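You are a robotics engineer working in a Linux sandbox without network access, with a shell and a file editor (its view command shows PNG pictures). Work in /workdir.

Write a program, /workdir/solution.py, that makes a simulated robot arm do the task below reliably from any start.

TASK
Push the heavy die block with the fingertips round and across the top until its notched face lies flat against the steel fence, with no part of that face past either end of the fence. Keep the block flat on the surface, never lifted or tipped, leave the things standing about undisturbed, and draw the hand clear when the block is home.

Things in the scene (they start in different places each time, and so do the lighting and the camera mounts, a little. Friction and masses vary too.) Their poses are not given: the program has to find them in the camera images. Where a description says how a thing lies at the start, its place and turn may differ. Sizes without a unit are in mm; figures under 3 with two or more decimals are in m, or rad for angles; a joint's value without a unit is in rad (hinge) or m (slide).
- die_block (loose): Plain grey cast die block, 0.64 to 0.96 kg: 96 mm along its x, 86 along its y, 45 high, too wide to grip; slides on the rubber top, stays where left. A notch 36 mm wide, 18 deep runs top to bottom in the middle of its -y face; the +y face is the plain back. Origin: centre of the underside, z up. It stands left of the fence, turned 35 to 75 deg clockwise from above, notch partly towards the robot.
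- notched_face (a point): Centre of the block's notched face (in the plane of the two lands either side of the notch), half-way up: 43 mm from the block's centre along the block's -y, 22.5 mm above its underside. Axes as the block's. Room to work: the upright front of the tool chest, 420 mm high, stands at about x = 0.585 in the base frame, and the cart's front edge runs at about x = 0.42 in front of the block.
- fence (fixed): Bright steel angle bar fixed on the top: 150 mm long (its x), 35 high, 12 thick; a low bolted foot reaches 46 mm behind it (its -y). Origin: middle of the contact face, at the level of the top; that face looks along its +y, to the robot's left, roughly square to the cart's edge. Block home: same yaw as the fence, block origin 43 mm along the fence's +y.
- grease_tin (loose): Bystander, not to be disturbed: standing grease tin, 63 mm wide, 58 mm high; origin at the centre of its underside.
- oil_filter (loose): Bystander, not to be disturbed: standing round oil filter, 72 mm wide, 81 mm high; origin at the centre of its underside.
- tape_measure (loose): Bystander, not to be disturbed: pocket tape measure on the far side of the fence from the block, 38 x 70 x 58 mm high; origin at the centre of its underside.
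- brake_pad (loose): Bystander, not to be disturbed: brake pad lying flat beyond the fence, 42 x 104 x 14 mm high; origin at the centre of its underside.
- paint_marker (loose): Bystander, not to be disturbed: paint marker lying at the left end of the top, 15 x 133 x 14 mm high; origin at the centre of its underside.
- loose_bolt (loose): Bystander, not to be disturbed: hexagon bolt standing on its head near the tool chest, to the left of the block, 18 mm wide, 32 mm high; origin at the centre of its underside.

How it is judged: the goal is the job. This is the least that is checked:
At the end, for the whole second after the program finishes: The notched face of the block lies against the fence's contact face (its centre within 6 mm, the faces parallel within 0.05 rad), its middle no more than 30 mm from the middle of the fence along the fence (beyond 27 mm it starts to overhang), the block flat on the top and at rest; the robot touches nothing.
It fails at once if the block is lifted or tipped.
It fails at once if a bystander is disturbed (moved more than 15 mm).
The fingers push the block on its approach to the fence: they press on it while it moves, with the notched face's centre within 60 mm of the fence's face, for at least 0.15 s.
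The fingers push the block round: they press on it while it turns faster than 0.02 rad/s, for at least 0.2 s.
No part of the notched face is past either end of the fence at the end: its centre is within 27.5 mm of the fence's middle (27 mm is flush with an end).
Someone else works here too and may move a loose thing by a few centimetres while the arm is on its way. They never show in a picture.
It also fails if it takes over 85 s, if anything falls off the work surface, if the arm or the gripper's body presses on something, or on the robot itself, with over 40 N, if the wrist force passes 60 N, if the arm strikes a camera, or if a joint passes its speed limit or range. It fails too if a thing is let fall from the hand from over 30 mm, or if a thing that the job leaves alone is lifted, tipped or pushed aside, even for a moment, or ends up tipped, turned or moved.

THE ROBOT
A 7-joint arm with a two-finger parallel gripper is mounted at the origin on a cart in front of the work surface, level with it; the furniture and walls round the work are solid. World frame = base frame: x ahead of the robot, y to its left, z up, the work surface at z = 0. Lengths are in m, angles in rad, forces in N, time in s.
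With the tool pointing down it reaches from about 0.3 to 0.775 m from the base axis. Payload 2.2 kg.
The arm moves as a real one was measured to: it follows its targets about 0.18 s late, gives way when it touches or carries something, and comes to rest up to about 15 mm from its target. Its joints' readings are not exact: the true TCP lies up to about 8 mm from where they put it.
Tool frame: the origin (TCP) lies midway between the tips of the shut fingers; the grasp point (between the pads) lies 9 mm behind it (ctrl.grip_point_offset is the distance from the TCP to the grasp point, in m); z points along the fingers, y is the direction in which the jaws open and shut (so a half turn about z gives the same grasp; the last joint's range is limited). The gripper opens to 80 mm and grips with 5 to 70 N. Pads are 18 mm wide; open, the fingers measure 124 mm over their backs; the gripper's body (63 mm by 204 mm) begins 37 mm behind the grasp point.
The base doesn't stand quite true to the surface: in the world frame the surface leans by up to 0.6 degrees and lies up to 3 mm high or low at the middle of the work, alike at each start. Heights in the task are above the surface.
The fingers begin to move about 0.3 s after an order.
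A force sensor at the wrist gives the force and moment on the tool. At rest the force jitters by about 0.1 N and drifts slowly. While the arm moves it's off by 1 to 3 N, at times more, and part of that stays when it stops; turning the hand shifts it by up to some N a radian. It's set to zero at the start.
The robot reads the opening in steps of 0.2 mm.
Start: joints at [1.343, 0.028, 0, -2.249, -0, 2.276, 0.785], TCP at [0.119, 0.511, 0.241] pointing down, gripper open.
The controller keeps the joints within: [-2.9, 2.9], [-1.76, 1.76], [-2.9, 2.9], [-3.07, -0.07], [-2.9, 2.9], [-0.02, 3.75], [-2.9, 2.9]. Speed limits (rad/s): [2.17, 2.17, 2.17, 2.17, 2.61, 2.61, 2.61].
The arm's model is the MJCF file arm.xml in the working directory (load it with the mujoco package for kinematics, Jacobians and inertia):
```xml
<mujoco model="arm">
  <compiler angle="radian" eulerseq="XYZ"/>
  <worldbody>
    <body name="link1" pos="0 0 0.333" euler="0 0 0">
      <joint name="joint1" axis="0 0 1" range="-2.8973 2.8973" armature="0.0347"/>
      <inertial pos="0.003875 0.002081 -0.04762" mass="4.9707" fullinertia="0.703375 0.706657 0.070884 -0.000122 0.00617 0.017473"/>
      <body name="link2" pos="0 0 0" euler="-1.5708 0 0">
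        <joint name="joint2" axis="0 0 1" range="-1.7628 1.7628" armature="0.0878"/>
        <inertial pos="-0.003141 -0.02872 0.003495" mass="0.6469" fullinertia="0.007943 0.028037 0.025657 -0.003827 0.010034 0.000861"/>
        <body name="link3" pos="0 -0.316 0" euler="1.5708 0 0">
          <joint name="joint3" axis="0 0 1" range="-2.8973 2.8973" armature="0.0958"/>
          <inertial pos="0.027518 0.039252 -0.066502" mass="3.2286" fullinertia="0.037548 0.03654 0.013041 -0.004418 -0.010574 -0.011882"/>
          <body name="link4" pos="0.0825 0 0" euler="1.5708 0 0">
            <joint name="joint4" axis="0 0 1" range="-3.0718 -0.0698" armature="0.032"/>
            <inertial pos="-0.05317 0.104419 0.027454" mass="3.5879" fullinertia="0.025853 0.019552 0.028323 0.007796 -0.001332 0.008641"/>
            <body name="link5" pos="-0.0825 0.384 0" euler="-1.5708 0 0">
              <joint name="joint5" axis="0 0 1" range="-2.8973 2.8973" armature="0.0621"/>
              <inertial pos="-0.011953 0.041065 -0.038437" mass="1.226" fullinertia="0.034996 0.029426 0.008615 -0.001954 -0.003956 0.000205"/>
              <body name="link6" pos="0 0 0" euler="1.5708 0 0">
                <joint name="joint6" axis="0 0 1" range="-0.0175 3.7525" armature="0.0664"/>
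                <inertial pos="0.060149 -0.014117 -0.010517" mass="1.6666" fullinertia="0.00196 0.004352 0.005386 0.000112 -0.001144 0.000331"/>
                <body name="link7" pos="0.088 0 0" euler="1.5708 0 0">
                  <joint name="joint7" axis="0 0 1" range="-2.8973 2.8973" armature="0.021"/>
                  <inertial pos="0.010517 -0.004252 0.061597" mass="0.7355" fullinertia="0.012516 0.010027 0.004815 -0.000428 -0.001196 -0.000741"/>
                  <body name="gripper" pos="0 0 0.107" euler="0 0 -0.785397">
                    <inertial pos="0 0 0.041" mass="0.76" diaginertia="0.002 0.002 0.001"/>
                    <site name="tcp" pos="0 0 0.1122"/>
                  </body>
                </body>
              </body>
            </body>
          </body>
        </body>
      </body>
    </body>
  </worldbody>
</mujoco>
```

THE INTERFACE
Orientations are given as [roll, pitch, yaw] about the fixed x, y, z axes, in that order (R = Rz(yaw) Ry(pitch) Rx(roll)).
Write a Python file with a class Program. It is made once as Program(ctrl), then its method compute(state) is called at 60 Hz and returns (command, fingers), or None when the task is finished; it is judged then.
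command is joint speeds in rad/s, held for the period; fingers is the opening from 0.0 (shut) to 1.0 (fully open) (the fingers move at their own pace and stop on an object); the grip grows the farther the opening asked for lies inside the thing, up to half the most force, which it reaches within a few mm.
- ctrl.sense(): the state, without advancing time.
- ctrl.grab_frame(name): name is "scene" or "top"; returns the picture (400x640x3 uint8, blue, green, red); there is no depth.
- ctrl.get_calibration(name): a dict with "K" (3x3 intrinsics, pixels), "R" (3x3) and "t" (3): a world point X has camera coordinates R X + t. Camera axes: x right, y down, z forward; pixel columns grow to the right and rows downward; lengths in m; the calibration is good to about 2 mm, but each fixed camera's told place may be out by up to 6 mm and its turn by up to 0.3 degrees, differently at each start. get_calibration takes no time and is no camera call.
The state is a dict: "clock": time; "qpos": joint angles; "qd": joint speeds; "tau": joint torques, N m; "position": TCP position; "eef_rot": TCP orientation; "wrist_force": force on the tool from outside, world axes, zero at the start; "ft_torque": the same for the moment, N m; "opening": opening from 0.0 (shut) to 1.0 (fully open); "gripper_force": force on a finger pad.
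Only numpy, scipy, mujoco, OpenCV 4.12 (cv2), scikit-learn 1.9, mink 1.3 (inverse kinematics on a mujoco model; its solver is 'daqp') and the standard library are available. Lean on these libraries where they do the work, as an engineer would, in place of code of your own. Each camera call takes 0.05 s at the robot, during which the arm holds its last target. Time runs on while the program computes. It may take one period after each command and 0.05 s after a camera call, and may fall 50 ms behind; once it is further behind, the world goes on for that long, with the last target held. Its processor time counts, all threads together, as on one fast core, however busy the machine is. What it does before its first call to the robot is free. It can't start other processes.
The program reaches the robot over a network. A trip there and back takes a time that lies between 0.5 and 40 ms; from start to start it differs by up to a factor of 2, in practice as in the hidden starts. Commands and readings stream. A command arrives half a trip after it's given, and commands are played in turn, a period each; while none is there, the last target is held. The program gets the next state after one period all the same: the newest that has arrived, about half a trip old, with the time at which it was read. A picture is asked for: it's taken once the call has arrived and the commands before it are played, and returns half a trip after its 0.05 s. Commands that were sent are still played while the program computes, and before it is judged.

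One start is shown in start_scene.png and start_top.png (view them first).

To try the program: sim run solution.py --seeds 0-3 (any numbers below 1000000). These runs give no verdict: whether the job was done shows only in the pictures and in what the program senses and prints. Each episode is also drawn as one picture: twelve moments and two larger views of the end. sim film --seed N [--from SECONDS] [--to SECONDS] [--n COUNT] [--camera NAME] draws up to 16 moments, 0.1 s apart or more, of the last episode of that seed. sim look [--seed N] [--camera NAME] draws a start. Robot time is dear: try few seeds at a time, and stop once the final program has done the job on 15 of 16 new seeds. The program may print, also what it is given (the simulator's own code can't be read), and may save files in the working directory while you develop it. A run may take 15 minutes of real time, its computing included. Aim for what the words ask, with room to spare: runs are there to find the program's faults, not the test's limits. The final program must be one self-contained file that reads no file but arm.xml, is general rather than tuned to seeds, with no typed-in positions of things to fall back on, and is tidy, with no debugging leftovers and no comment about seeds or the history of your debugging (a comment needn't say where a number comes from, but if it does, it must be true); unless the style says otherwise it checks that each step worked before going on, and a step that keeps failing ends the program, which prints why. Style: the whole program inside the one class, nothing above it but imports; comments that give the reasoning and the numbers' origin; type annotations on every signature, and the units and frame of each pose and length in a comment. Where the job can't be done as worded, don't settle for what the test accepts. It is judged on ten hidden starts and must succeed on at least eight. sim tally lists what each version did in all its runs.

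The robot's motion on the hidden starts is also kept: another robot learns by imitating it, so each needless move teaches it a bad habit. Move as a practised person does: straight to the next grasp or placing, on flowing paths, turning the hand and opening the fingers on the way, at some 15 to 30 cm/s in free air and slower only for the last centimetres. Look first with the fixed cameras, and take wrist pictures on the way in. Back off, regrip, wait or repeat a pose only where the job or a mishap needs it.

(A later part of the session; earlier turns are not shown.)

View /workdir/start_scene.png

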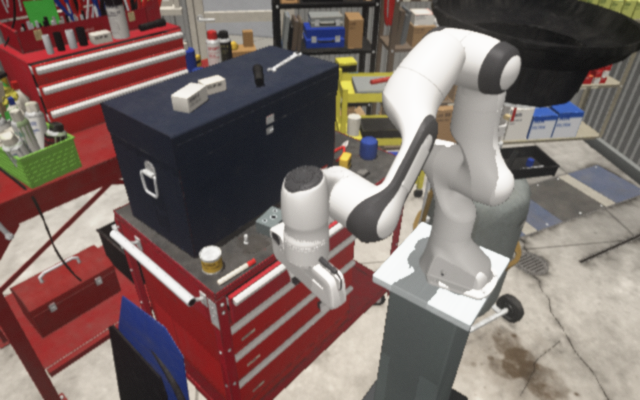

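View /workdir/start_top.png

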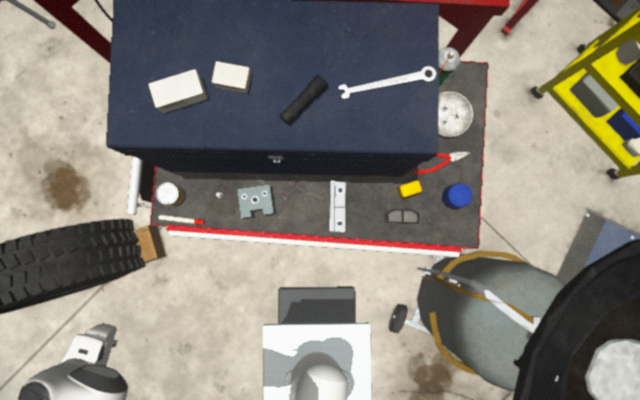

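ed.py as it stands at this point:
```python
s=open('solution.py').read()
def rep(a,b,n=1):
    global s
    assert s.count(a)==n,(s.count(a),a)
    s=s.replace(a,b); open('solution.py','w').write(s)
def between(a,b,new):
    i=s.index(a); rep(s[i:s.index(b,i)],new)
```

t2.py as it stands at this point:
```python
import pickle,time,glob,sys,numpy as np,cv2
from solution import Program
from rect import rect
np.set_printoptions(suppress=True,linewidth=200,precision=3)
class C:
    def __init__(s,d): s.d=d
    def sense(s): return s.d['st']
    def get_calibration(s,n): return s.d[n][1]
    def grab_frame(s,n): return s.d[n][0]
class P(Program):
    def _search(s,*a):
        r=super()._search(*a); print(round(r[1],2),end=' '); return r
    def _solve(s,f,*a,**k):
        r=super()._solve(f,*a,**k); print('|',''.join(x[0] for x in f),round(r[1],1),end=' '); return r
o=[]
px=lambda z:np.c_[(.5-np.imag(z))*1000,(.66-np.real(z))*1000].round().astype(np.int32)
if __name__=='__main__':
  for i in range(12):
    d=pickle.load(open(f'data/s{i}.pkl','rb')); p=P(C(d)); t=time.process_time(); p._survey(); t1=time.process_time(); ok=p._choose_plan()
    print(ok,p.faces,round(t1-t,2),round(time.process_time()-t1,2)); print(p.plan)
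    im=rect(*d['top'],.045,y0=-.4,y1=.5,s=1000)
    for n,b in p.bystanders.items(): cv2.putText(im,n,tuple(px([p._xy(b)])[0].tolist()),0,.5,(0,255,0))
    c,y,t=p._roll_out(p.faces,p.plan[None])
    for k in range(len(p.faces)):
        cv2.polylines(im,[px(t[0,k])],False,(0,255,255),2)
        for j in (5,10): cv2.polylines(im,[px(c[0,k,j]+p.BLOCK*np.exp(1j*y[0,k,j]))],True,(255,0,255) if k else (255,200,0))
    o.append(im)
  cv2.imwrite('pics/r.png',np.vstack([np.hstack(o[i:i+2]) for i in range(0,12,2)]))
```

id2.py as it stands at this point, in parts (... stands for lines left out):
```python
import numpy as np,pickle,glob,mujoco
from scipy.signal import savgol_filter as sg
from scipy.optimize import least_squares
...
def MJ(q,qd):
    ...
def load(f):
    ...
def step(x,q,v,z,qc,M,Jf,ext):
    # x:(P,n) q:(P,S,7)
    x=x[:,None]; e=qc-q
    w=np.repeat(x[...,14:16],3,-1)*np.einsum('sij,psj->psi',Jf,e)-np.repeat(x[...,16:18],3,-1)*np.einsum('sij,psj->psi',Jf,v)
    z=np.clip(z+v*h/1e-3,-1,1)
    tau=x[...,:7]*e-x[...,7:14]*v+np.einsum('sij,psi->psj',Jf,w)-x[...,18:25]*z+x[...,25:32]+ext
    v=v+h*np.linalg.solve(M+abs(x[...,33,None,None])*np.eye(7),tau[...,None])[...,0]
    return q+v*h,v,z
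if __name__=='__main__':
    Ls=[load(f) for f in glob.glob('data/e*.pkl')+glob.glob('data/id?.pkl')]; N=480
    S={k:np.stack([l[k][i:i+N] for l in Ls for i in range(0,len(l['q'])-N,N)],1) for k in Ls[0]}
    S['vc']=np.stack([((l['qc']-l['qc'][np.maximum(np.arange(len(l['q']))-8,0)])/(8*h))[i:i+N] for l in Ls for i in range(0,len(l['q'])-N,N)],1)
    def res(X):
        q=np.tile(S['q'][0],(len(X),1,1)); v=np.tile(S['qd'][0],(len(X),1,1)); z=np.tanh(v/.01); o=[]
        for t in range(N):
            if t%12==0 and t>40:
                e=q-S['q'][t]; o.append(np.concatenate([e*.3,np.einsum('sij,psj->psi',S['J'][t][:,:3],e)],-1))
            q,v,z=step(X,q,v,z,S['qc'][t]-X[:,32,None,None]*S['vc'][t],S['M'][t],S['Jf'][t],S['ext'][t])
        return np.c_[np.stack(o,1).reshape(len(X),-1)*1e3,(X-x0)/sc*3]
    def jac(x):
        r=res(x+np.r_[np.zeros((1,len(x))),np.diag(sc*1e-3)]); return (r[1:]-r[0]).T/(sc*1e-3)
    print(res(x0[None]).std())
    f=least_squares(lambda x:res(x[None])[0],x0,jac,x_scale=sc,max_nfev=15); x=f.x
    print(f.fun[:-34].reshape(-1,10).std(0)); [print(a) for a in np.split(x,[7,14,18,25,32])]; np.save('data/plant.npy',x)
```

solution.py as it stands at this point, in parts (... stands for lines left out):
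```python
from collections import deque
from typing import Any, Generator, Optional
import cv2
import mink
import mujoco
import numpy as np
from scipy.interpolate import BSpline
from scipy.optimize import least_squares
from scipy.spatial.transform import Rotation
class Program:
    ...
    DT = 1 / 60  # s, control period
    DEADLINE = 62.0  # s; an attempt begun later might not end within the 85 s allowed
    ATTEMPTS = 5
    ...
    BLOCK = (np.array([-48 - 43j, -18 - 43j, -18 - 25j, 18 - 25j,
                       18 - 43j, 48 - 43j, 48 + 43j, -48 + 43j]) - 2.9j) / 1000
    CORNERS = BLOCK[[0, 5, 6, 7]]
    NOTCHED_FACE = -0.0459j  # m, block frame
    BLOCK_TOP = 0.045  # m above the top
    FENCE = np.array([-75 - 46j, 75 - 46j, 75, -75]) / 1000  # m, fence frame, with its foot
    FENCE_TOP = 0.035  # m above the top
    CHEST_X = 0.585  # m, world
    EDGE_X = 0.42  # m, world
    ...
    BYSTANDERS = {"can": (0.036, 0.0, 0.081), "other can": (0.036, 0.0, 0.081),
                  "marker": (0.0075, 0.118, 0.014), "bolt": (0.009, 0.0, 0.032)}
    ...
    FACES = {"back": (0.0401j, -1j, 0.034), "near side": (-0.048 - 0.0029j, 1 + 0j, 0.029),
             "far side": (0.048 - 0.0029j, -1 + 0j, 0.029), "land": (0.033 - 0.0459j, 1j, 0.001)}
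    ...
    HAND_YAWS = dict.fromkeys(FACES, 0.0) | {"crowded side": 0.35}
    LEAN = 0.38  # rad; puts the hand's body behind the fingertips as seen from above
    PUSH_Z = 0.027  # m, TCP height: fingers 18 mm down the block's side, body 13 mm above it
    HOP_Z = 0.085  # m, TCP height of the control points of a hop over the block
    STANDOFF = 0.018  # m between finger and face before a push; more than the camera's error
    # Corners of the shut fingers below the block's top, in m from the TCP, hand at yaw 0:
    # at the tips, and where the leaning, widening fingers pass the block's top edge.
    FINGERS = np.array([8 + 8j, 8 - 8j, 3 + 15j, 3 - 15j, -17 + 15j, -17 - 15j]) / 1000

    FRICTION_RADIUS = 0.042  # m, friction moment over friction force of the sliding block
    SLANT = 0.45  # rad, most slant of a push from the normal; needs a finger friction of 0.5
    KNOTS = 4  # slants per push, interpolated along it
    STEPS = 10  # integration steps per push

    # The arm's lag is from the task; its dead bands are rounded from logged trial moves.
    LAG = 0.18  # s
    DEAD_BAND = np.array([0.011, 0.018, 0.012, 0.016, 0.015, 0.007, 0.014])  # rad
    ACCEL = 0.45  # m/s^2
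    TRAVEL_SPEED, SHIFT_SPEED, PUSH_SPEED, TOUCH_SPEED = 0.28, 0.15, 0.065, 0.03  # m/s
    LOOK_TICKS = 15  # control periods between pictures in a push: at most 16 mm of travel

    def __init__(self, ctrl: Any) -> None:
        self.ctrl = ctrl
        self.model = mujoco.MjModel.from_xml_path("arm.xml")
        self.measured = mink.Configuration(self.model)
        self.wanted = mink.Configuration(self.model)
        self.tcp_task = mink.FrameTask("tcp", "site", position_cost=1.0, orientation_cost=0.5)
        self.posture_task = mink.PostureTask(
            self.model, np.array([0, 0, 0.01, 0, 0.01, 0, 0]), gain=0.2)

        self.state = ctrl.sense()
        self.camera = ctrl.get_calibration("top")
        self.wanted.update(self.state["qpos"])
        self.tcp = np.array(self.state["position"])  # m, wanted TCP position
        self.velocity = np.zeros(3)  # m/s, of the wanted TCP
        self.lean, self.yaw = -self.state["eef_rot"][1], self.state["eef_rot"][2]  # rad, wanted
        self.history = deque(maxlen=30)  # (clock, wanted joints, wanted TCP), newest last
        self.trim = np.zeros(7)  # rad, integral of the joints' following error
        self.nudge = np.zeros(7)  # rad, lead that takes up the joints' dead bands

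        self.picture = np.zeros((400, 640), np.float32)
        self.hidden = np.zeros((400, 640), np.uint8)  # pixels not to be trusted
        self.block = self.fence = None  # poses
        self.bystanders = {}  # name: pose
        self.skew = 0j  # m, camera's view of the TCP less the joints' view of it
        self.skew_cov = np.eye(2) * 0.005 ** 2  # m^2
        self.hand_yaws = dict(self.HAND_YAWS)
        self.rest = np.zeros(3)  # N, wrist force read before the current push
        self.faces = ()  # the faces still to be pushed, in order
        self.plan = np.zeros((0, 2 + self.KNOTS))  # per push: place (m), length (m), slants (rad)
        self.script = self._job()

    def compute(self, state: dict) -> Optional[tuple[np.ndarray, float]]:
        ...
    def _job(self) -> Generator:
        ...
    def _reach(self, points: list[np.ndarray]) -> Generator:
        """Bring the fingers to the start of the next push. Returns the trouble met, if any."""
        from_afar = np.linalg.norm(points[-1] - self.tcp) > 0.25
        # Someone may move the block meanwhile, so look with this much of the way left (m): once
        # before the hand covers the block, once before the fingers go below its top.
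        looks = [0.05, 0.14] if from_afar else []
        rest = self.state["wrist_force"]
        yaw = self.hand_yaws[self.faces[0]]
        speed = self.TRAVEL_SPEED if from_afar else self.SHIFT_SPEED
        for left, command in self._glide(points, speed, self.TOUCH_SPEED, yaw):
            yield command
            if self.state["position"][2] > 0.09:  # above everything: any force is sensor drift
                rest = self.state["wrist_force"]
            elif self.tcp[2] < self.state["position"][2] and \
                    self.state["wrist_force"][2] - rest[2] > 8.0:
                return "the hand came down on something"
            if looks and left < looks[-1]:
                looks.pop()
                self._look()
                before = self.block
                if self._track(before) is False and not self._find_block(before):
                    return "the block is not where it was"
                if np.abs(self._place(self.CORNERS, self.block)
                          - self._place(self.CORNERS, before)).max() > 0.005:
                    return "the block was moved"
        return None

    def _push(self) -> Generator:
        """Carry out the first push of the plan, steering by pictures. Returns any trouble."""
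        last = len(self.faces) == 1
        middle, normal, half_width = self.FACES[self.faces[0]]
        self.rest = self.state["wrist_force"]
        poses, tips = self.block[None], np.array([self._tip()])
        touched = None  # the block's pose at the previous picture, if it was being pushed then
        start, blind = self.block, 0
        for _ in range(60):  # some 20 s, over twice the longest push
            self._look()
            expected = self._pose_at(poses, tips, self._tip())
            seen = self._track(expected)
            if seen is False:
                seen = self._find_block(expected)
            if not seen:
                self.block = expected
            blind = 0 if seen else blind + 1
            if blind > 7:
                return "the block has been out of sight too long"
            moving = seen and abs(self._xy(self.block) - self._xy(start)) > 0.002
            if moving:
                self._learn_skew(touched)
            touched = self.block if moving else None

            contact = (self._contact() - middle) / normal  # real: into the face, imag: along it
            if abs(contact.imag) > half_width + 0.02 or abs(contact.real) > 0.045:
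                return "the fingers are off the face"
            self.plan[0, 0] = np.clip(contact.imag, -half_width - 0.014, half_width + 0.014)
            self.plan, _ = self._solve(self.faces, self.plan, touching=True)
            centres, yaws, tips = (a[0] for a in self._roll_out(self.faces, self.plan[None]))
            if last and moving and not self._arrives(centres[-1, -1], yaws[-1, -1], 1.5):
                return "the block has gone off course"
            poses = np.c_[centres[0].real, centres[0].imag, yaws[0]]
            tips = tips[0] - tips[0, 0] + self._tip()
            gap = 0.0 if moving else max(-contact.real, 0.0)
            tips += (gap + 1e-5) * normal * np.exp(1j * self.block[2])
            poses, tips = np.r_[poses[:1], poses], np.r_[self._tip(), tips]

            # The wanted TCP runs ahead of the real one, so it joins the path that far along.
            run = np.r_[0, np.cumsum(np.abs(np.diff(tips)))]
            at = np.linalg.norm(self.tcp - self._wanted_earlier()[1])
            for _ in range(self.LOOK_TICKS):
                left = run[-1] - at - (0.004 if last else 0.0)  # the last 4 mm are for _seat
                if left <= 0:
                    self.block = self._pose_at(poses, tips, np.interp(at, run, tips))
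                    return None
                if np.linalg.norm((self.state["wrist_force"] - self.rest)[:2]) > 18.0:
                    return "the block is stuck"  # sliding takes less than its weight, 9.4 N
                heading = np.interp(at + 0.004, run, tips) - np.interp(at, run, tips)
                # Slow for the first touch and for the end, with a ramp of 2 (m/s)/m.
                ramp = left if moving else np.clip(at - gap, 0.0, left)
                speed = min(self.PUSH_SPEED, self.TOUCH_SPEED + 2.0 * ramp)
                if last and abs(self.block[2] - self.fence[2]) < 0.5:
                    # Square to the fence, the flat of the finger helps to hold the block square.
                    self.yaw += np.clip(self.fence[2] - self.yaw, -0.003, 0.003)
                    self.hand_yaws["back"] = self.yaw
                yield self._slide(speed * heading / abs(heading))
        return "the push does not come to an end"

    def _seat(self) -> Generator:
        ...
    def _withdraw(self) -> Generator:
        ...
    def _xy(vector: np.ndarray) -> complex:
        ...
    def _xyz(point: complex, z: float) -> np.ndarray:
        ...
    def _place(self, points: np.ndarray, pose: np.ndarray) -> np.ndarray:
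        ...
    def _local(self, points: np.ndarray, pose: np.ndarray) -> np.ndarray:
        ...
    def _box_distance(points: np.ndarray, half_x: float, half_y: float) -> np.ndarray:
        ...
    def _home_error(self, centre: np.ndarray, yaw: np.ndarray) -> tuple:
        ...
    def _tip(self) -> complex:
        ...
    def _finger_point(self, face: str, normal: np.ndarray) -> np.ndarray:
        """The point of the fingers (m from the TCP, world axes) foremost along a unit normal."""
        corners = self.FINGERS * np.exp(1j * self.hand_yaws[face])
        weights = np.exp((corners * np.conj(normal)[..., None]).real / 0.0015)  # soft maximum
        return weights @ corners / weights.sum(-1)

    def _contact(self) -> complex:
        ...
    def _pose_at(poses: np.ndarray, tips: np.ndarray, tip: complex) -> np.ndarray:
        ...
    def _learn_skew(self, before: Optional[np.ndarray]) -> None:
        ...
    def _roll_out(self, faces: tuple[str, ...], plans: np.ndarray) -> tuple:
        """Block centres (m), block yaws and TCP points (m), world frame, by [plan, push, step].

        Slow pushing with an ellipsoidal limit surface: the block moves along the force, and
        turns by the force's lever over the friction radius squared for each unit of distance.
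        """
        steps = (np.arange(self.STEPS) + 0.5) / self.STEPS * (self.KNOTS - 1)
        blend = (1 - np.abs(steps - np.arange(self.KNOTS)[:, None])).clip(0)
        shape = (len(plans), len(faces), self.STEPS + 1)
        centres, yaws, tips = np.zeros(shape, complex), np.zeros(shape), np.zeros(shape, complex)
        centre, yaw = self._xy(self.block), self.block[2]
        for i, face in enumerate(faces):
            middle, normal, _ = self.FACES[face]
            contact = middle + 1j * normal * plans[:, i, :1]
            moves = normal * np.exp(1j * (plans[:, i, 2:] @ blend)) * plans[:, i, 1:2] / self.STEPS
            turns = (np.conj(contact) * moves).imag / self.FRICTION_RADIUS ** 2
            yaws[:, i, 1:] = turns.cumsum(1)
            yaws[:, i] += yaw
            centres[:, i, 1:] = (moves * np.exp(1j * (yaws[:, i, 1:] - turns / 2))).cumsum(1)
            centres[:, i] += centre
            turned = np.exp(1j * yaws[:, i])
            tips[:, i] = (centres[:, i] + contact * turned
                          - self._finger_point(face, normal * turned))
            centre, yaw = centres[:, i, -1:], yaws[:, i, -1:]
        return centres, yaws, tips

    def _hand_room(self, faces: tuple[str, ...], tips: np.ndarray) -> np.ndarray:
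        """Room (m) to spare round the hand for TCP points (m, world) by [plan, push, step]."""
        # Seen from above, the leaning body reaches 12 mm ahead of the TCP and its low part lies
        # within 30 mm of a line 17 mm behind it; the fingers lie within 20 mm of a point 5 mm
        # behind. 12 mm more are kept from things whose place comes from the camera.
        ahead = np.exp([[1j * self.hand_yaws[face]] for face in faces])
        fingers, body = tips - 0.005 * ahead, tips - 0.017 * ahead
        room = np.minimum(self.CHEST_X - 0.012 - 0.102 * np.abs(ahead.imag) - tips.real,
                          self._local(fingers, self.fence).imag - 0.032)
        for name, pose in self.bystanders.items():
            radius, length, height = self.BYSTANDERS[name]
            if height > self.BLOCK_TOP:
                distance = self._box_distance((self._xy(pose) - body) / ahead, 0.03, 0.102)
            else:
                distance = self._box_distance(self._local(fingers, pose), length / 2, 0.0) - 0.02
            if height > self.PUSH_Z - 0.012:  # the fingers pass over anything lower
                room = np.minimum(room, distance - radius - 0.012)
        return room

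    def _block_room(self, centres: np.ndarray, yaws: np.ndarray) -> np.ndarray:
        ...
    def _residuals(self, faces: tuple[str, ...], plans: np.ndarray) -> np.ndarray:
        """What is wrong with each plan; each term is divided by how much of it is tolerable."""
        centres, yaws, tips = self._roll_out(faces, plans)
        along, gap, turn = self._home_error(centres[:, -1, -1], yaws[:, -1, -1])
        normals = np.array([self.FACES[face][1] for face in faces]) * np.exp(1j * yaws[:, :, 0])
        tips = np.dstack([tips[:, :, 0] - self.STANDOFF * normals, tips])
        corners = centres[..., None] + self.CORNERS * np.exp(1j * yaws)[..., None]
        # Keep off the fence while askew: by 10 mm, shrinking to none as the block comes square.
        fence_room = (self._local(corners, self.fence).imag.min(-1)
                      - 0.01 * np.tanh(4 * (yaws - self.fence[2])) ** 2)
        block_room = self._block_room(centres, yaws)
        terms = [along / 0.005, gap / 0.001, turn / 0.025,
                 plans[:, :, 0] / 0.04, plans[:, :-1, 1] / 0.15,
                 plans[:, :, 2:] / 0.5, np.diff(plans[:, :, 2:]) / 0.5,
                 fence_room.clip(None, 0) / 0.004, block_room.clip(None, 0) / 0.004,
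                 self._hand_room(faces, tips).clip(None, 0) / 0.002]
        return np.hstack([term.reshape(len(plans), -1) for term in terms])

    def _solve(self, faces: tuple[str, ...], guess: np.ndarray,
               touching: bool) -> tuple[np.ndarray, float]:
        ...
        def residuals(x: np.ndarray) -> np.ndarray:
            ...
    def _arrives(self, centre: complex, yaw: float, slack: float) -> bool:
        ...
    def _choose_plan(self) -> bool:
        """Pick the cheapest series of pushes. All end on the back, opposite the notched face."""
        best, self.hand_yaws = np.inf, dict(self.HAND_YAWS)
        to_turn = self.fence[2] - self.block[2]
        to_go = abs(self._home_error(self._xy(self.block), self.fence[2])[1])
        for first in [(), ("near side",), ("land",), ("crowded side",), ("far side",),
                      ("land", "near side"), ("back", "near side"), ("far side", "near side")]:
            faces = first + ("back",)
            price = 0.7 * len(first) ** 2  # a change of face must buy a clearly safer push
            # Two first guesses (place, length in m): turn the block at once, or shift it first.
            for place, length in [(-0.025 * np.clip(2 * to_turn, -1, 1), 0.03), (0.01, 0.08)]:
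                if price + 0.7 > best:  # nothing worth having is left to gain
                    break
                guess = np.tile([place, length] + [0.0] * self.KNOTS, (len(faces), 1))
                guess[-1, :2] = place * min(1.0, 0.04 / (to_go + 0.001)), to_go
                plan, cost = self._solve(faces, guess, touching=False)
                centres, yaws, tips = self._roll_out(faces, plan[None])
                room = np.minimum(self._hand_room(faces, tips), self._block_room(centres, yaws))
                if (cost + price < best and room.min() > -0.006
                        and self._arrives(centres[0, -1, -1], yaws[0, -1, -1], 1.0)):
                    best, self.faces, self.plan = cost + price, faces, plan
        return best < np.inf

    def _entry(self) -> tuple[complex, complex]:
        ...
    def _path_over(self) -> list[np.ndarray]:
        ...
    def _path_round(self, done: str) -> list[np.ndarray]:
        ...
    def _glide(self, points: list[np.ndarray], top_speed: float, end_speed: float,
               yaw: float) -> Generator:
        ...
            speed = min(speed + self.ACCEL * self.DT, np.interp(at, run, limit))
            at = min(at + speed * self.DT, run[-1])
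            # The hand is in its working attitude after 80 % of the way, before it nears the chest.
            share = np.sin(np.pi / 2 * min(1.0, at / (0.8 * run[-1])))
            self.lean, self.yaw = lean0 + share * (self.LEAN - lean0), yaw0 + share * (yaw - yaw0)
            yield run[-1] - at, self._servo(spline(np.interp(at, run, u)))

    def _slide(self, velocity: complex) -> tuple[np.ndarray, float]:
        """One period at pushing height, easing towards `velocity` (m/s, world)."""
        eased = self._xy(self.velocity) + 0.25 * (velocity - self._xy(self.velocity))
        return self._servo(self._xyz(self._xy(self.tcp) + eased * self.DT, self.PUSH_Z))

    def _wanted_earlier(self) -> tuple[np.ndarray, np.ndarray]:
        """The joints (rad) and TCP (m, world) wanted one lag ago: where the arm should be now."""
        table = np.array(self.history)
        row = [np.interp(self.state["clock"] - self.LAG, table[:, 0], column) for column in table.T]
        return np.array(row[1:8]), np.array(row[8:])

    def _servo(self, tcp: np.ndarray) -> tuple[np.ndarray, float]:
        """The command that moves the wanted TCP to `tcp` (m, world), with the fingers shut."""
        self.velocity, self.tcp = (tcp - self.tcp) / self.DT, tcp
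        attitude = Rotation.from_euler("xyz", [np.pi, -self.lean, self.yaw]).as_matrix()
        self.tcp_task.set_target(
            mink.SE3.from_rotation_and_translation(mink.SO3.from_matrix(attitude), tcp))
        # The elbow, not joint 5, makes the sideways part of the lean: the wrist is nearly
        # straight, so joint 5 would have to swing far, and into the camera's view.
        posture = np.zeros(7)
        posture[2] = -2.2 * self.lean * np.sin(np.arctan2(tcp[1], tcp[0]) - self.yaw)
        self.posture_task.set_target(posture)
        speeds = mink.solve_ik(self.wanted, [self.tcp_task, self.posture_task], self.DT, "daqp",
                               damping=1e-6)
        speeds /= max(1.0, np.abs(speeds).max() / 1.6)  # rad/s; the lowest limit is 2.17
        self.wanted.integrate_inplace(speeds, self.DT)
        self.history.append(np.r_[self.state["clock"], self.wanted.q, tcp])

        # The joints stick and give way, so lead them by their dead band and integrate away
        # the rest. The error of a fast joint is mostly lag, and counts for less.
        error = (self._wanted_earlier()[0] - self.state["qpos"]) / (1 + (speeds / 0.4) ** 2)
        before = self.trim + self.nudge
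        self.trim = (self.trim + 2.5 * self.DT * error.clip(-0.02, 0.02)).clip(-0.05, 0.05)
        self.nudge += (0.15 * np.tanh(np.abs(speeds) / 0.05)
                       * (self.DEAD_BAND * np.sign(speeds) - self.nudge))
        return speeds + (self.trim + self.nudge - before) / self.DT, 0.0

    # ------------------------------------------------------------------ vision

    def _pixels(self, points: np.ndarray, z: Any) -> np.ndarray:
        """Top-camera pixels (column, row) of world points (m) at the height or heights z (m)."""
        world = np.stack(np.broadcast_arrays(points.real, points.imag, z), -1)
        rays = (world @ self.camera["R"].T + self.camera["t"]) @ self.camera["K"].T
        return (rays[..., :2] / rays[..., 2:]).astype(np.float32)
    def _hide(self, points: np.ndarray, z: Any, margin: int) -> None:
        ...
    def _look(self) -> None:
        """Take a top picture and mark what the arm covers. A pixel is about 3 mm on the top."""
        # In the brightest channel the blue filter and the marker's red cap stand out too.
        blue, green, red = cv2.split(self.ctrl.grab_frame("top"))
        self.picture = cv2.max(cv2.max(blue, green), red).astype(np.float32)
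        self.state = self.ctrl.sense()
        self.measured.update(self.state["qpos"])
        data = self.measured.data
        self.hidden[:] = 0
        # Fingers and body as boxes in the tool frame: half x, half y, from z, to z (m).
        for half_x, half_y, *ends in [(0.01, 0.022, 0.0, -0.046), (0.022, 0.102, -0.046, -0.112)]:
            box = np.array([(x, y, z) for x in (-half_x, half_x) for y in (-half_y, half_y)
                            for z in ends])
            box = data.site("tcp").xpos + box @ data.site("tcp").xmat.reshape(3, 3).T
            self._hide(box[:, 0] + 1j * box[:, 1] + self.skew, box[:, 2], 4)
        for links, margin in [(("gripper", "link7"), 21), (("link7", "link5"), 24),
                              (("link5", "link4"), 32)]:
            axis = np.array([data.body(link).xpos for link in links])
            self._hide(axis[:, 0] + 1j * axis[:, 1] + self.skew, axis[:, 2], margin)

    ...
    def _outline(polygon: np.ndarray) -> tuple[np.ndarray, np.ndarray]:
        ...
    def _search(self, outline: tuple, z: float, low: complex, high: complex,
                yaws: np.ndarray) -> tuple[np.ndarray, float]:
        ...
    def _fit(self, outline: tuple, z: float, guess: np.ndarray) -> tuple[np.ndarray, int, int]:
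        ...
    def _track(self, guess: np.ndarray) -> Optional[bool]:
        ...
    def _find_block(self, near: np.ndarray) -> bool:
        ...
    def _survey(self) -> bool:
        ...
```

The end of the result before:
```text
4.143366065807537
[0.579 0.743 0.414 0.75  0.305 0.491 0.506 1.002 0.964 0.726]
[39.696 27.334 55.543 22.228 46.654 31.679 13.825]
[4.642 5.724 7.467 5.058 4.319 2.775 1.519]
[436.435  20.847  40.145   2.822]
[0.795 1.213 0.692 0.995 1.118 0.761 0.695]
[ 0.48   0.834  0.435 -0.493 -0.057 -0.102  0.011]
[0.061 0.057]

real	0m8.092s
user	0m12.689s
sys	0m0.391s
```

```bash
cd /workdir; cat > fp.py <<'E'
import pickle,sys,numpy as np
from solution import Program as P
for sd in sys.argv[1:]:
    d=pickle.load(open(f'data/run{sd}.pkl','rb')); F=[f for f in d['F'] if 'block' in f]; print(sd); F0=F[3]['st']['wrist_force']
    for a,b in zip(F,F[1:]):
        if a['ph']!='push' or min(a['tr'][-1][1],b['tr'][-1][1])<25: continue
        m=(a['block']+b['block'])/2; D=b['block']-a['block']; v=complex(*D[:2]); w=D[2]
        if abs(v)<.004: continue
        mid,n,_=P.FACES[a['faces'][0]]; nw=n*np.exp(1j*m[2])
        vf=complex(*(b['st']['position']-a['st']['position'])[:2]); tc=complex(*((b['st']['position']+a['st']['position'])/2)[:2])-complex(*m[:2])
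        r=(vf-v)/(1j*w); lever=(np.conj(r)*v).imag/abs(v); f=-complex(*((a['st']['wrist_force']+b['st']['wrist_force'])/2-F0)[:2])
        rb=(r*np.exp(-1j*m[2])-mid)/n*1e3; tb=(tc*np.exp(-1j*m[2])-mid)/n*1e3
        print(f"{a['faces'][0][0]} rel{np.degrees(m[2]-a['yaw']):5.0f} w{np.degrees(w):5.1f} slant v{np.angle(v/nw,1):4.0f} F{np.angle(f/nw,1):4.0f} tcp {tb:12.0f} stick {rb:12.0f} c{np.sqrt(abs(lever*abs(v)/w))*1e3:4.0f} lever(c=36){.036**2*w/abs(v)*1e3:5.0f} tcplever{(np.conj(tc)*v).imag/abs(v)*1e3:5.0f} Fz {b['st']['wrist_force'][2]-F0[2]:.1f}")
E
python fp.py 1 2
```

```text
1
2
```

```bash
cd /workdir; sed -i "s/!='push'/!='_push'/" fp.py; python fp.py 1 2
```

```text
1
Traceback (most recent call last):
  File "/workdir/fp.py", line 6, in <module>
    if a['ph']!='_push' or min(a['tr'][-1][1],b['tr'][-1][1])<25: continue
                           ~~~^^^^^^^^^^^^^^^^^^^^^^^^^^^^^^^
ValueError: The truth value of an array with more than one element is ambiguous. Use a.any() or a.all()
```

```bash
cd /workdir; sed -i "s/\[-1\]\[1\]/[-1][2]/g" fp.py; python fp.py 1 2
```

```text
1
n rel  -62 w  8.9 slant v -18 F -33 tcp      -10-19j stick        3-27j c  39 lever(c=36)   35 tcplever   39 Fz 0.7
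n rel  -52 w 11.7 slant v -14 F -33 tcp       -8-17j stick        1-28j c  40 lever(c=36)   33 tcplever   33 Fz 1.4
n rel  -40 w 11.9 slant v -22 F -34 tcp       -6-15j stick        8-23j c  38 lever(c=36)   35 tcplever   36 Fz 1.6
n rel  -29 w 10.0 slant v -17 F -21 tcp       -4-13j stick        0-29j c  42 lever(c=36)   32 tcplever   30 Fz 1.2
n rel  -18 w 11.6 slant v -13 F  10 tcp       -2-11j stick        9-14j c  34 lever(c=36)   29 tcplever   25 Fz -0.9
b rel   -6 w  4.1 slant v -27 F -42 tcp      -12+29j stick        -8+6j c  58 lever(c=36)    6 tcplever   -2 Fz 8.8
b rel   -1 w  5.8 slant v -27 F -42 tcp      -11+30j stick       -0+37j c  49 lever(c=36)    8 tcplever   -4 Fz 9.3
b rel   11 w  2.3 slant v -28 F -59 tcp      -11+23j stick     -157-28j c 162 lever(c=36)    6 tcplever    4 Fz 1.4
b rel   13 w  7.3 slant v -24 F -60 tcp       -9+20j stick       -14+3j c  54 lever(c=36)    9 tcplever    2 Fz 1.5
b rel   19 w  3.8 slant v -23 F -49 tcp       -8+21j stick       30+18j c  55 lever(c=36)    5 tcplever   -1 Fz -0.3
b rel   19 w -3.1 slant v  -9 F  -6 tcp       -7+23j stick      -32+28j c  65 lever(c=36)   -5 tcplever  -15 Fz 2.6
b rel   12 w-11.7 slant v  19 F  21 tcp       -8+22j stick        1+11j c  38 lever(c=36)  -20 tcplever  -37 Fz 4.1
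2
n rel  -93 w -0.2 slant v  44 F  56 tcp      -24-28j stick    -327+557j c 958 lever(c=36)   -1 tcplever  -28 Fz 0.7
n rel  -92 w  2.0 slant v  40 F  44 tcp      -23-26j stick       60-22j c  81 lever(c=36)    5 tcplever  -23 Fz -0.0
n rel  -81 w  9.9 slant v -38 F  -5 tcp      -18-28j stick      -39-27j c  48 lever(c=36)   44 tcplever   65 Fz 1.1
l rel  -41 w 11.9 slant v  -8 F -16 tcp       -13+1j stick        6+16j c  31 lever(c=36)   30 tcplever   40 Fz -0.5
b rel   -6 w  5.1 slant v  -7 F   6 tcp       -17+7j stick         3-7j c  51 lever(c=36)    6 tcplever   -0 Fz 4.3
b rel   -0 w  5.8 slant v -16 F   4 tcp       -16+9j stick        2+11j c   5 lever(c=36)    9 tcplever    6 Fz 4.7
b rel    5 w  5.0 slant v -26 F -10 tcp      -17+11j stick       -2+22j c  18 lever(c=36)    7 tcplever   15 Fz 4.4
b rel   10 w  4.7 slant v -31 F -20 tcp      -18+10j stick      -54+23j c  71 lever(c=36)    7 tcplever   21 Fz 3.4
b rel   16 w  7.6 slant v -37 F -13 tcp      -18+10j stick        -1+6j c  42 lever(c=36)   15 tcplever   28 Fz 3.7
b rel   23 w  5.6 slant v -27 F -17 tcp      -17+12j stick        -2-0j c  53 lever(c=36)    9 tcplever   16 Fz 1.6
b rel   28 w  4.5 slant v -18 F -20 tcp      -17+13j stick         3+9j c  29 lever(c=36)    6 tcplever    6 Fz 1.4
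b rel   32 w  3.6 slant v -23 F  -6 tcp      -17+15j stick       15+19j c  48 lever(c=36)    4 tcplever    9 Fz 1.1
b rel   34 w  1.0 slant v -20 F   7 tcp      -17+16j stick        67-3j c  80 lever(c=36)    1 tcplever    4 Fz -0.2
b rel   34 w -0.4 slant v -19 F   2 tcp      -16+17j stick      -47+42j c 169 lever(c=36)   -1 tcplever    2 Fz -1.1
b rel   33 w -1.5 slant v -17 F   5 tcp      -16+17j stick       38+15j c  91 lever(c=36)   -2 tcplever    0 Fz -1.0
b rel   32 w -1.2 slant v -17 F  16 tcp      -16+16j stick      -61+47j c 112 lever(c=36)   -2 tcplever    0 Fz -1.3
b rel   28 w -6.5 slant v  -5 F  11 tcp      -15+15j stick        8+19j c  48 lever(c=36)   -9 tcplever  -10 Fz -0.8
b rel   23 w -3.0 slant v -14 F   1 tcp      -16+13j stick        25+1j c  30 lever(c=36)   -4 tcplever    1 Fz 0.9
b rel   22 w -0.3 slant v -16 F  -6 tcp      -16+12j stick      162+58j c 500 lever(c=36)   -0 tcplever    4 Fz 3.4
b rel   22 w  0.7 slant v -16 F   2 tcp      -16+12j stick      60+113j c 334 lever(c=36)    1 tcplever    5 Fz 8.0
b rel   18 w -8.5 slant v  34 F   5 tcp      -16+12j stick      -15+26j c  51 lever(c=36)  -27 tcplever  -41 Fz 6.8
b rel    7 w-14.1 slant v  37 F  24 tcp       -17+9j stick        11-8j c  24 lever(c=36)  -25 tcplever  -41 Fz 14.5
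```

```bash
cd /workdir; python - <<'E'
from ed import *
between("    FRICTION_RADIUS =","    KNOTS =",'''    FRICTION_RADIUS = 0.039  # m, the block's friction moment over force, from trial pushes
    SLANT = 0.6  # rad, most slant of a push from the normal; in trials the fingers held at 0.7
''')
between("    # The arm's lag is from","    ACCEL =",'''    # The arm acts as springs and dampers, on the joints and on the flange, with dry friction.
    # These values were fitted to logged trial moves, which they reproduce to about 1 mm.
    JOINT_SPRING = np.array([40, 27, 55, 22, 47, 32, 14])  # N m/rad
    JOINT_DAMPER = np.array([4.6, 5.7, 7.5, 5.1, 4.3, 2.8, 1.5])  # N m s/rad
    FLANGE_SPRING = np.repeat([440, 21], 3)  # N/m, N m/rad
    FLANGE_DAMPER = np.repeat([40, 2.8], 3)  # N s/m, N m s/rad
    JOINT_FRICTION = np.array([0.8, 1.2, 0.7, 1.0, 1.1, 0.75, 0.7])  # N m
    JOINT_BIAS = np.array([0.5, 0.8, 0.4, -0.5, -0.05, -0.1, 0.0])  # N m
    DELAY = 0.075  # s from a command to its first effect on the readings
    SMOOTHING = 18.0  # 1/s, of the critically damped filter on the wanted joints
    LAG = DELAY + 2 / SMOOTHING  # s by which the real TCP trails the wanted one
''')
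rep("        self.hand_yaws = dict(self.HAND_YAWS)\n","")
rep("best, self.hand_yaws = np.inf, dict(self.HAND_YAWS)","best = np.inf")
between("                if last and abs(self.block[2] - self.fence[2]) < 0.5","                yield self._slide(speed","")
rep("self.hand_yaws[","self.HAND_YAWS[",3)
between("        self.history = deque","\n        self.picture",'''        self.smooth, self.smooth_speed = self.wanted.q, np.zeros(7)  # rad, rad/s, filtered joints
        self.target = self.wanted.q  # rad, where the commands so far have put the arm's target
        self.history = deque(maxlen=30)  # (clock, filtered joints, wanted TCP), newest last
        self.trim = np.zeros(7)  # rad, integral of the joints' following error
        self.drag = self.JOINT_BIAS.copy()  # N m, dry friction allowed for
''')
between("    def _slide(","    def _servo(",'''    def _slide(self, velocity: complex) -> tuple[np.ndarray, float]:
        """One period of pushing, easing towards `velocity` (m/s, world)."""
        eased = self._xy(self.velocity) + 0.4 * (velocity - self._xy(self.velocity))
        # The fingers cling to the block's top edge. Give way up or down, by 4 mm/s for each N,
        # so that they neither pull the block up nor pin it down; 0.5 N down is the aim.
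        lift = self.state["wrist_force"][2] - self.rest[2] - 0.5
        rise = 0.004 * lift - 1.0 * (self.tcp[2] - self.PUSH_Z)  # m/s, with a weak pull back
        z = np.clip(self.tcp[2] + rise * self.DT, self.PUSH_Z - 0.005, self.PUSH_Z + 0.005)
        return self._servo(self._xyz(self._xy(self.tcp) + eased * self.DT, z))

    def _earlier(self, ago: float) -> tuple[np.ndarray, np.ndarray]:
        """The filtered joints (rad) and wanted TCP (m, world) of `ago` seconds before."""
        table = np.array(self.history)
        row = [np.interp(self.state["clock"] - ago, table[:, 0], column) for column in table.T]
        return np.array(row[1:8]), np.array(row[8:])

''')
rep("self._wanted_earlier()[1]","self._earlier(self.LAG)[1]")
between("        speeds /= max(1.0","    # ------------------------------------------------------------------ vision",'''        speeds /= max(1.0, np.abs(speeds).max() / 1.5)  # rad/s; the lowest limit is 2.17
        self.wanted.integrate_inplace(speeds, self.DT)
        accel = self.SMOOTHING * (self.SMOOTHING * (self.wanted.q - self.smooth)
                                  - 2 * self.smooth_speed)
        self.smooth_speed = self.smooth_speed + accel * self.DT
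        self.smooth = self.smooth + self.smooth_speed * self.DT
        self.history.append(np.r_[self.state["clock"], self.smooth, tcp])

        # Integrate away what the lead misses. A fast joint's error is mostly timing: discount it.
        error = self._earlier(self.DELAY)[0] - self.state["qpos"]
        error /= 1 + np.sum((self.smooth_speed / 0.6) ** 2)
        self.trim = (self.trim + 2.0 * self.DT * error).clip(-0.04, 0.04)
        command = (self.smooth + self._lead(accel) + self.trim - self.target) / self.DT
        command /= max(1.0, np.abs(command).max() / 1.9)
        self.target = self.target + command * self.DT
        return command, 0.0

    def _lead(self, accel: np.ndarray) -> np.ndarray:
        """How far (rad) the target must lead for the arm's springs to give `accel` (rad/s^2)."""
        jacobian, inertial = np.zeros((6, 7)), np.zeros(7)
        mujoco.mj_jacBody(self.model, self.wanted.data, jacobian[:3], jacobian[3:],
                          self.model.body("gripper").id)
        inertial = self.wanted.get_inertia_matrix() @ accel
        spring = np.diag(self.JOINT_SPRING) + jacobian.T * self.FLANGE_SPRING @ jacobian
        damper = np.diag(self.JOINT_DAMPER) + jacobian.T * self.FLANGE_DAMPER @ jacobian
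        # Friction changes sides as a joint reverses, and stays as it is while the joint rests.
        self.drag += (0.2 * np.tanh(np.abs(self.smooth_speed) / 0.03)
                      * (self.JOINT_FRICTION * np.sign(self.smooth_speed) - self.drag))
        return np.linalg.solve(
            spring, inertial + damper @ self.smooth_speed + self.drag - self.JOINT_BIAS)

''')
rep("jacobian, inertial = np.zeros((6, 7)), np.zeros(7)","jacobian = np.zeros((6, 7))")
between("        steps = (np.arange(self.STEPS)","    def _hand_room",'''        steps = (np.arange(self.STEPS) + 0.5) / self.STEPS * (self.KNOTS - 1)
        blend = (1 - np.abs(steps - np.arange(self.KNOTS)[:, None])).clip(0)
        centre, yaw = np.full(len(plans), self._xy(self.block)), np.full(len(plans), self.block[2])
        trace = []
        for i, face in enumerate(faces):
            middle, normal, _ = self.FACES[face]
            moves = normal * np.exp(1j * (plans[:, i, 2:] @ blend)) * plans[:, i, 1:2] / self.STEPS
            contact, turned = middle + 1j * normal * plans[:, i, 0], np.exp(1j * yaw)
            finger = self._finger_point(face, normal * turned)
            trace.append((centre, yaw, centre + contact * turned - finger))
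            for move in moves.T:
                turn = (np.conj(contact) * move).imag / self.FRICTION_RADIUS ** 2
                centre, yaw = centre + move * np.exp(1j * (yaw + turn / 2)), yaw + turn
                # As the block turns it rolls over the fingers, and the contact shifts with it.
                turned, earlier = np.exp(1j * yaw), finger
                finger = self._finger_point(face, normal * turned)
                contact = contact + 1j * normal * ((finger - earlier) / (normal * turned)).imag
                trace.append((centre, yaw, centre + contact * turned - finger))
        return tuple(np.array(part).T.reshape(len(plans), len(faces), -1) for part in zip(*trace))

''')
rep(".real / 0.0015)",".real / 0.002)")
rep('''        block_room = self._block_room(centres, yaws)
        terms = [along / 0.005, gap / 0.001, turn / 0.025,
                 plans[:, :, 0] / 0.04, plans[:, :-1, 1] / 0.15,
                 plans[:, :, 2:] / 0.5, np.diff(plans[:, :, 2:]) / 0.5,
                 fence_room.clip(None, 0) / 0.004, block_room.clip(None, 0) / 0.004,
''','''        # The camera sees only what lies beyond the hand: 40 mm of the block should.
        view_room = corners.real.max(-1) - tips[:, :, 1:].real - 0.04
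        terms = [along / 0.008, gap / 0.001, turn / 0.03,
                 plans[:, :, 0] / 0.04, plans[:, :-1, 1] / 0.15,
                 plans[:, :, 2:] / 0.6, np.diff(plans[:, :, 2:]) / 0.6,
                 fence_room.clip(None, 0) / 0.004, view_room.clip(None, 0) / 0.04,
                 self._block_room(centres, yaws).clip(None, 0) / 0.004,
''')
E
cat > off.py <<'E'
"""Offline stand-in: fitted arm + quasi-static block + ideal vision with the occlusion mask."""
import sys,pickle,numpy as np,mujoco,cv2,io,contextlib
from scipy.spatial.transform import Rotation
import id2
from solution import Program
d0=pickle.load(open('data/s0.pkl','rb')); X=np.load('data/plant.npy')
def scene(r):
    while 1:
        f=np.array([r.uniform(.482,.508),r.uniform(-.2,-.04),r.uniform(-.18,.18)]); b=np.array([r.uniform(.475,.525),r.uniform(-.02,.24),r.uniform(-1.68,-.7)])
        by={'can':np.array([r.uniform(.5,.55),r.uniform(.37,.43),0]),'bolt':np.array([r.uniform(.51,.57),r.uniform(.26,.35),0]),'marker':np.array([.46,.37,1.57])}
        if b[1]-f[1]>.095 and abs(complex(*(b-by['bolt'])[:2]))>.085: return f,b,by
class W:
    def __init__(s,seed):
        r=s.r=np.random.default_rng(seed); s.f,s.b,s.by=scene(r); s.b0=s.b.copy(); s.skew=complex(*r.normal(0,.0045,2)); s.c=r.uniform(.034,.046); s.Fs=r.uniform(2.5,5)
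        s.x=X.copy(); s.x[18:25]*=r.uniform(.8,1.2,7); s.dl=int(r.uniform(.045,.085)*240)
        s.q=d0['st']['qpos'].copy()[None,None]; s.v=s.q*0; s.z=s.q*0; s.qc=s.q[0,0].copy(); s.buf=[s.qc.copy()]*s.dl; s.t=0; s.F=0j; s.kin()
        s.fing=np.r_[Program.FINGERS.real*r.uniform(.85,1.1)+1j*Program.FINGERS.imag*r.uniform(.85,1.15)]; s.arr=None; s.maxx=0; s.minx=1; s.minz=1
    def kin(s):
        s.M,s.J,s.Jf,s.C=id2.MJ(s.q[0,0],s.v[0,0]); s.p=id2.D.site_xpos[0].copy(); s.e=Rotation.from_matrix(id2.D.site_xmat[0].reshape(3,3)).as_euler('xyz')
    def sense(s): return dict(clock=s.t,qpos=s.q[0,0].copy(),position=s.p,eef_rot=s.e,wrist_force=np.array([-s.F.real,-s.F.imag,.5 if s.F else 0]))
    def get_calibration(s,n): return d0[n][1]
    def grab_frame(s,n):
        for _ in range(3): s.tick(np.zeros(7))
        return d0[n][0]
    def tick(s,c):
        p0=s.p
        for _ in range(4):
            s.qc=s.qc+c/240; s.buf.append(s.qc)
            s.q,s.v,s.z=id2.step(s.x[None],s.q,s.v,s.z,s.buf.pop(0),s.M[None],s.Jf[None],-s.J[:2].T@[s.F.real,s.F.imag]-s.C)
        s.t+=1/60; s.kin(); F=0j; R=np.exp(1j*s.b[2]); ce=complex(*s.b[:2]); s.minz=min(s.minz,s.p[2])
        if s.p[2]<.045:
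            o=s.fing[[0,1,3,5,4,2,0]]; o=np.interp(np.arange(0,6,.25),range(7),o)
            pts=(complex(*s.p[:2])+s.skew+o*np.exp(1j*s.e[2])-ce)/R; dd=Program._box_distance(pts+.0029j,.048,.043); k=dd.argmin(); r=pts[k]
            if dd[k]<0:
                n=-np.sign(r.real) if abs(r.real)-.048>abs(r.imag+.0029)-.043 else -1j*np.sign(r.imag)
                if s.arr is not None: F=n*R*min(30,s.Fs-dd[k]*3000)
                else:
                    u=complex(*(s.p-p0)[:2])/R; u=n*(-dd[k]+1j*(u/n).imag); w=(np.conj(r)*u).imag/(s.c**2+abs(r)**2); v=u-1j*w*r
                    v=n*np.exp(1j*np.clip(np.angle(v/n),-.7,.7)); w=(np.conj(r)*v).imag/s.c**2; a=-dd[k]/max(.3,((v+1j*w*r)/n).real)
                    m=v*R*a; s.b=s.b+[m.real,m.imag,w*a]; F=v*R*s.Fs/np.hypot(1,w*s.c)
                    cs=complex(*s.b[:2])+Program.CORNERS*np.exp(1j*s.b[2]); s.maxx=max(s.maxx,cs.real.max()); s.minx=min(s.minx,cs.real.min())
                    l=(cs-complex(*s.f[:2]))*np.exp(-1j*s.f[2])
                    if l.imag.min()<0: s.arr=(round(l[:2].mean().real*1e3),round(np.degrees(s.b[2]-s.f[2])))
        s.F+=.4*(F-s.F)
        if abs(s.F)<.05: s.F=0j
class P(Program):
    def _survey(s):
        s._look(); w=s.ctrl; s.fence,s.block,s.bystanders=w.f,w.b.copy(),w.by; return True
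    def _track(s,g):
        w=s.ctrl; px=s._pixels(s._place(s._outline(s.BLOCK)[0],w.b),.045).round().astype(int)
        if (s.hidden[px[:,1],px[:,0]]==0).sum()<15: return None
        s.block=w.b+w.r.normal(0,1,3)*[4e-4,4e-4,.008]; return True
def run(seed):
    w=W(seed); p=P(w); E=[]; out=io.StringIO(); faces=None
    with contextlib.redirect_stdout(out):
        while (r:=p.compute(w.sense())) is not None:
            faces=faces or p.faces; w.tick(r[0]); ph=p.script.gi_yieldfrom.__name__
            if ph=='_push': E.append(p.state['position']-p._earlier(p.LAG)[1])
            if w.arr: break
    E=np.array(E or [[0,0,0]])*1e3
    return f"{seed} b{np.round(w.b0*[1e3,1e3,57.3])} f{np.round(w.f*[1e3,1e3,57.3])} sk{w.skew*1e3:.0f} {''.join(x[0] for x in faces or '')} arr{w.arr} t{w.t:.1f} x{w.minx:.3f}-{w.maxx:.3f} z{w.minz:.3f} emax{abs(E).max(0).round(1)} "+' '.join(l for l in out.getvalue().split('\n') if not l.startswith('Block'))
if __name__=='__main__':
    from multiprocessing import Pool
    for l in Pool(4).map(run,range(int(sys.argv[1]),int(sys.argv[2]))): print(l)
E
export OMP_NUM_THREADS=1 OPENBLAS_NUM_THREADS=1; python t2.py | grep -v '^ *\['; time python off.py 0 32
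```

```text
0.81 0.81 0.78 0.38 0.72 0.75 | b 1053.9 | b 1053.5 | nb 170.9 | nb 57.9 | lb 1063.6 | lb 642.3 | cb 119.3 | cb 22.9 | fb 131.8 | fb 112.2 | lnb 278.0 | lnb 459.4 | bnb 1096.6 | bnb 150.1 | fnb 32.7 | fnb 20.8 True ('crowded side', 'back') 0.27 0.46
0.82 0.77 0.79 0.39 0.77 0.71 | b 31.8 | b 31.4 | nb 0.5 True ('near side', 'back') 0.28 0.05
0.82 0.8 0.72 0.38 0.73 0.79 | b 657.3 | b 1415.1 | nb 77.8 | nb 77.8 | lb 0.2 True ('land', 'back') 0.29 0.08
0.83 0.73 0.73 0.38 0.66 0.76 | b 4268.1 | b 2736.0 | nb 0.5 True ('near side', 'back') 0.33 0.03
0.79 0.78 0.75 0.37 0.74 0.75 | b 10379.9 | b 10380.6 | nb 0.5 True ('near side', 'back') 0.42 0.03
0.8 0.75 0.75 0.36 0.76 0.69 | b 83.8 | b 85.8 | nb 0.4 True ('near side', 'back') 0.29 0.04
0.81 0.8 0.79 0.42 0.71 0.74 | b 7.4 | b 7.4 | nb 0.2 True ('near side', 'back') 0.3 0.05
0.82 0.79 0.8 0.42 0.8 0.76 | b 1.4 | b 1.4 | nb 0.3 True ('near side', 'back') 0.36 0.05
0.82 0.8 0.75 0.39 0.69 0.75 | b 11.3 | b 10.3 | nb 0.1 True ('near side', 'back') 0.29 0.05
0.81 0.74 0.76 0.38 0.74 0.7 | b 1.4 | b 1.4 True ('back',) 0.31 0.03
0.81 0.8 0.66 0.35 0.8 0.77 | b 1.5 | b 1.5 | nb 0.2 True ('near side', 'back') 0.42 0.03
0.84 0.75 0.75 0.4 0.82 0.77 | b 9.2 | b 9.2 | nb 0.2 True ('near side', 'back') 0.31 0.04
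0 b[476. 191. -45.] f[ 499. -157.   -9.] sk-3+0j nb arrNone t17.5 x0.410-0.587 z0.025 emax[3.1 4.5 3.3] Drawing back to look: the block has gone off course. Drawing back to look: the block has gone off course. Stopped: no pushes found that bring the block home clear of everything. 
1 b[522.  61. -72.] f[495. -48.  -7.] sk0+2j nb arr(6, 4) t8.7 x0.448-0.589 z0.025 emax[4.  6.5 3.6] 
2 b[480. 136. -55.] f[ 489. -152.    6.] sk4-1j nb arr(-15, -6) t10.6 x0.415-0.572 z0.025 emax[4.8 6.  3.8] 
3 b[504.   4. -72.] f[ 484. -162.    6.] sk1-2j nb arr(-13, -6) t9.5 x0.422-0.580 z0.024 emax[5.8 6.7 4.3] 
4 b[479. 138. -75.] f[ 507. -118.   10.] sk1+7j nb arr(-13, -4) t15.3 x0.419-0.570 z0.024 emax[5.1 7.8 3.6] Drawing back to look: the block has gone off course. 
5 b[478. 157. -47.] f[ 496. -157.    8.] sk-6+0j nb arr(-20, -5) t15.7 x0.412-0.565 z0.023 emax[3.9 6.5 4.1] Drawing back to look: the block has gone off course. 
6 b[524. 195. -52.] f[483. -64. -10.] sk-0+6j cb arr(3, 2) t11.8 x0.439-0.597 z0.025 emax[2.1 6.2 3.6] 
7 b[486.  58. -47.] f[498. -56.   6.] sk2+2j nb arr(7, 2) t8.1 x0.420-0.573 z0.023 emax[ 7.9  6.6 19.2] 
8 b[514. 206. -74.] f[491. -42.  -4.] sk3-0j cb arr(12, 3) t11.3 x0.450-0.591 z0.025 emax[1.9 4.  3.7] 
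9 b[514. 166. -45.] f[ 505. -154.    2.] sk-9+6j b arr(16, 1) t10.0 x0.442-0.596 z0.025 emax[5.2 4.9 2.9] 
10 b[482. 113. -89.] f[ 507. -167.    7.] sk-3-4j nb arr(-14, -7) t11.1 x0.425-0.580 z0.025 emax[6.5 7.4 3.6] 
11 b[476.  18. -44.] f[ 485. -120.    2.] sk7-0j nb arr(-5, -1) t8.6 x0.410-0.567 z0.024 emax[4.3 4.3 3.3] 
12 b[484.  71. -83.] f[489. -49.  -6.] sk-0+2j nb arr(6, 7) t8.5 x0.423-0.564 z0.025 emax[3.8 5.5 3.4] 
13 b[497. 193. -73.] f[489. -70.  -9.] sk8-1j nb arr(3, 3) t10.4 x0.439-0.596 z0.025 emax[4.4 6.5 3.5] 
14 b[518. 147. -65.] f[ 504. -142.    4.] sk12-4j nb arr(-17, -4) t11.1 x0.438-0.598 z0.025 emax[4.5 6.9 4.1] 
15 b[477. 129. -88.] f[500. -69.  -3.] sk-3+9j nb arr(10, 3) t10.3 x0.416-0.574 z0.024 emax[5.1 7.4 3.8] 
16 b[492. 142. -95.] f[ 497. -131.   -8.] sk-6-3j nb arr(9, 2) t11.6 x0.434-0.589 z0.025 emax[3.5 6.9 3.4] 
17 b[493.  36. -75.] f[ 504. -174.    1.] sk-0-10j nb arr(-3, -1) t9.4 x0.435-0.584 z0.025 emax[5.6 8.2 3.8] 
18 b[519. 227. -95.] f[490. -82.   8.] sk0+0j cb arr(-17, -8) t12.3 x0.422-0.587 z0.025 emax[3.  3.5 3.4] 
19 b[478.  61. -56.] f[493. -52.  -5.] sk-3+2j nb arr(10, 3) t8.2 x0.413-0.570 z0.021 emax[ 6.6 12.6 14.4] 
20 b[501.  86. -92.] f[ 489. -126.   -8.] sk-0+1j nb arr(-2, 2) t10.4 x0.440-0.594 z0.025 emax[2.4 4.4 2.9] 
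21 b[479. 144. -41.] f[ 502. -103.    4.] sk3+3j nb arr(-13, -4) t10.1 x0.413-0.582 z0.025 emax[3.7 4.5 5.8] 
22 b[508.  99. -41.] f[ 492. -168.   -8.] sk2+5j b arr(9, 5) t8.9 x0.425-0.570 z0.026 emax[2.8 5.1 4.1] 
23 b[481. 150. -48.] f[500. -97.  -8.] sk1-2j nb arr(4, 3) t14.1 x0.415-0.584 z0.024 emax[5.  7.9 3.9] Drawing back to look: the block has gone off course. 
24 b[500. 127. -64.] f[ 491. -135.    2.] sk-5-1j nb arr(-4, -1) t10.6 x0.434-0.585 z0.025 emax[2.1 5.1 2.8] 
25 b[493. -19. -85.] f[ 486. -200.   -6.] sk-1-1j nb arr(3, 3) t9.8 x0.434-0.580 z0.025 emax[5.1 7.8 2.5] 
26 b[511. 191. -65.] f[ 495. -162.   -9.] sk0+3j nb arr(18, 4) t17.0 x0.449-0.595 z0.024 emax[3.6 5.8 3.1] Drawing back to look: the block has gone off course. 
27 b[491. 222. -52.] f[ 500. -150.   -8.] sk-2-5j cb arr(11, 2) t12.7 x0.426-0.601 z0.024 emax[4.7 8.5 4.3] 
28 b[505.   2. -55.] f[ 486. -145.   -6.] sk2-4j b arr(2, 4) t6.9 x0.420-0.565 z0.024 emax[4.  3.1 2.7] 
29 b[488.  14. -95.] f[ 483. -119.    0.] sk-2-4j nb arr(-4, 1) t9.1 x0.420-0.557 z0.025 emax[4.2 5.5 4.1] 
30 b[505. 184. -48.] f[ 488. -131.   -8.] sk-0+2j nb arr(-6, 1) t11.9 x0.435-0.592 z0.024 emax[3.3 7.1 3.7] 
31 b[499. 156. -94.] f[ 505. -189.    4.] sk8+5j cb arr(-8, -3) t12.5 x0.437-0.595 z0.025 emax[2.6 5.  4.2] 

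real	0m9.186s
user	0m30.104s
sys	0m0.364s
```

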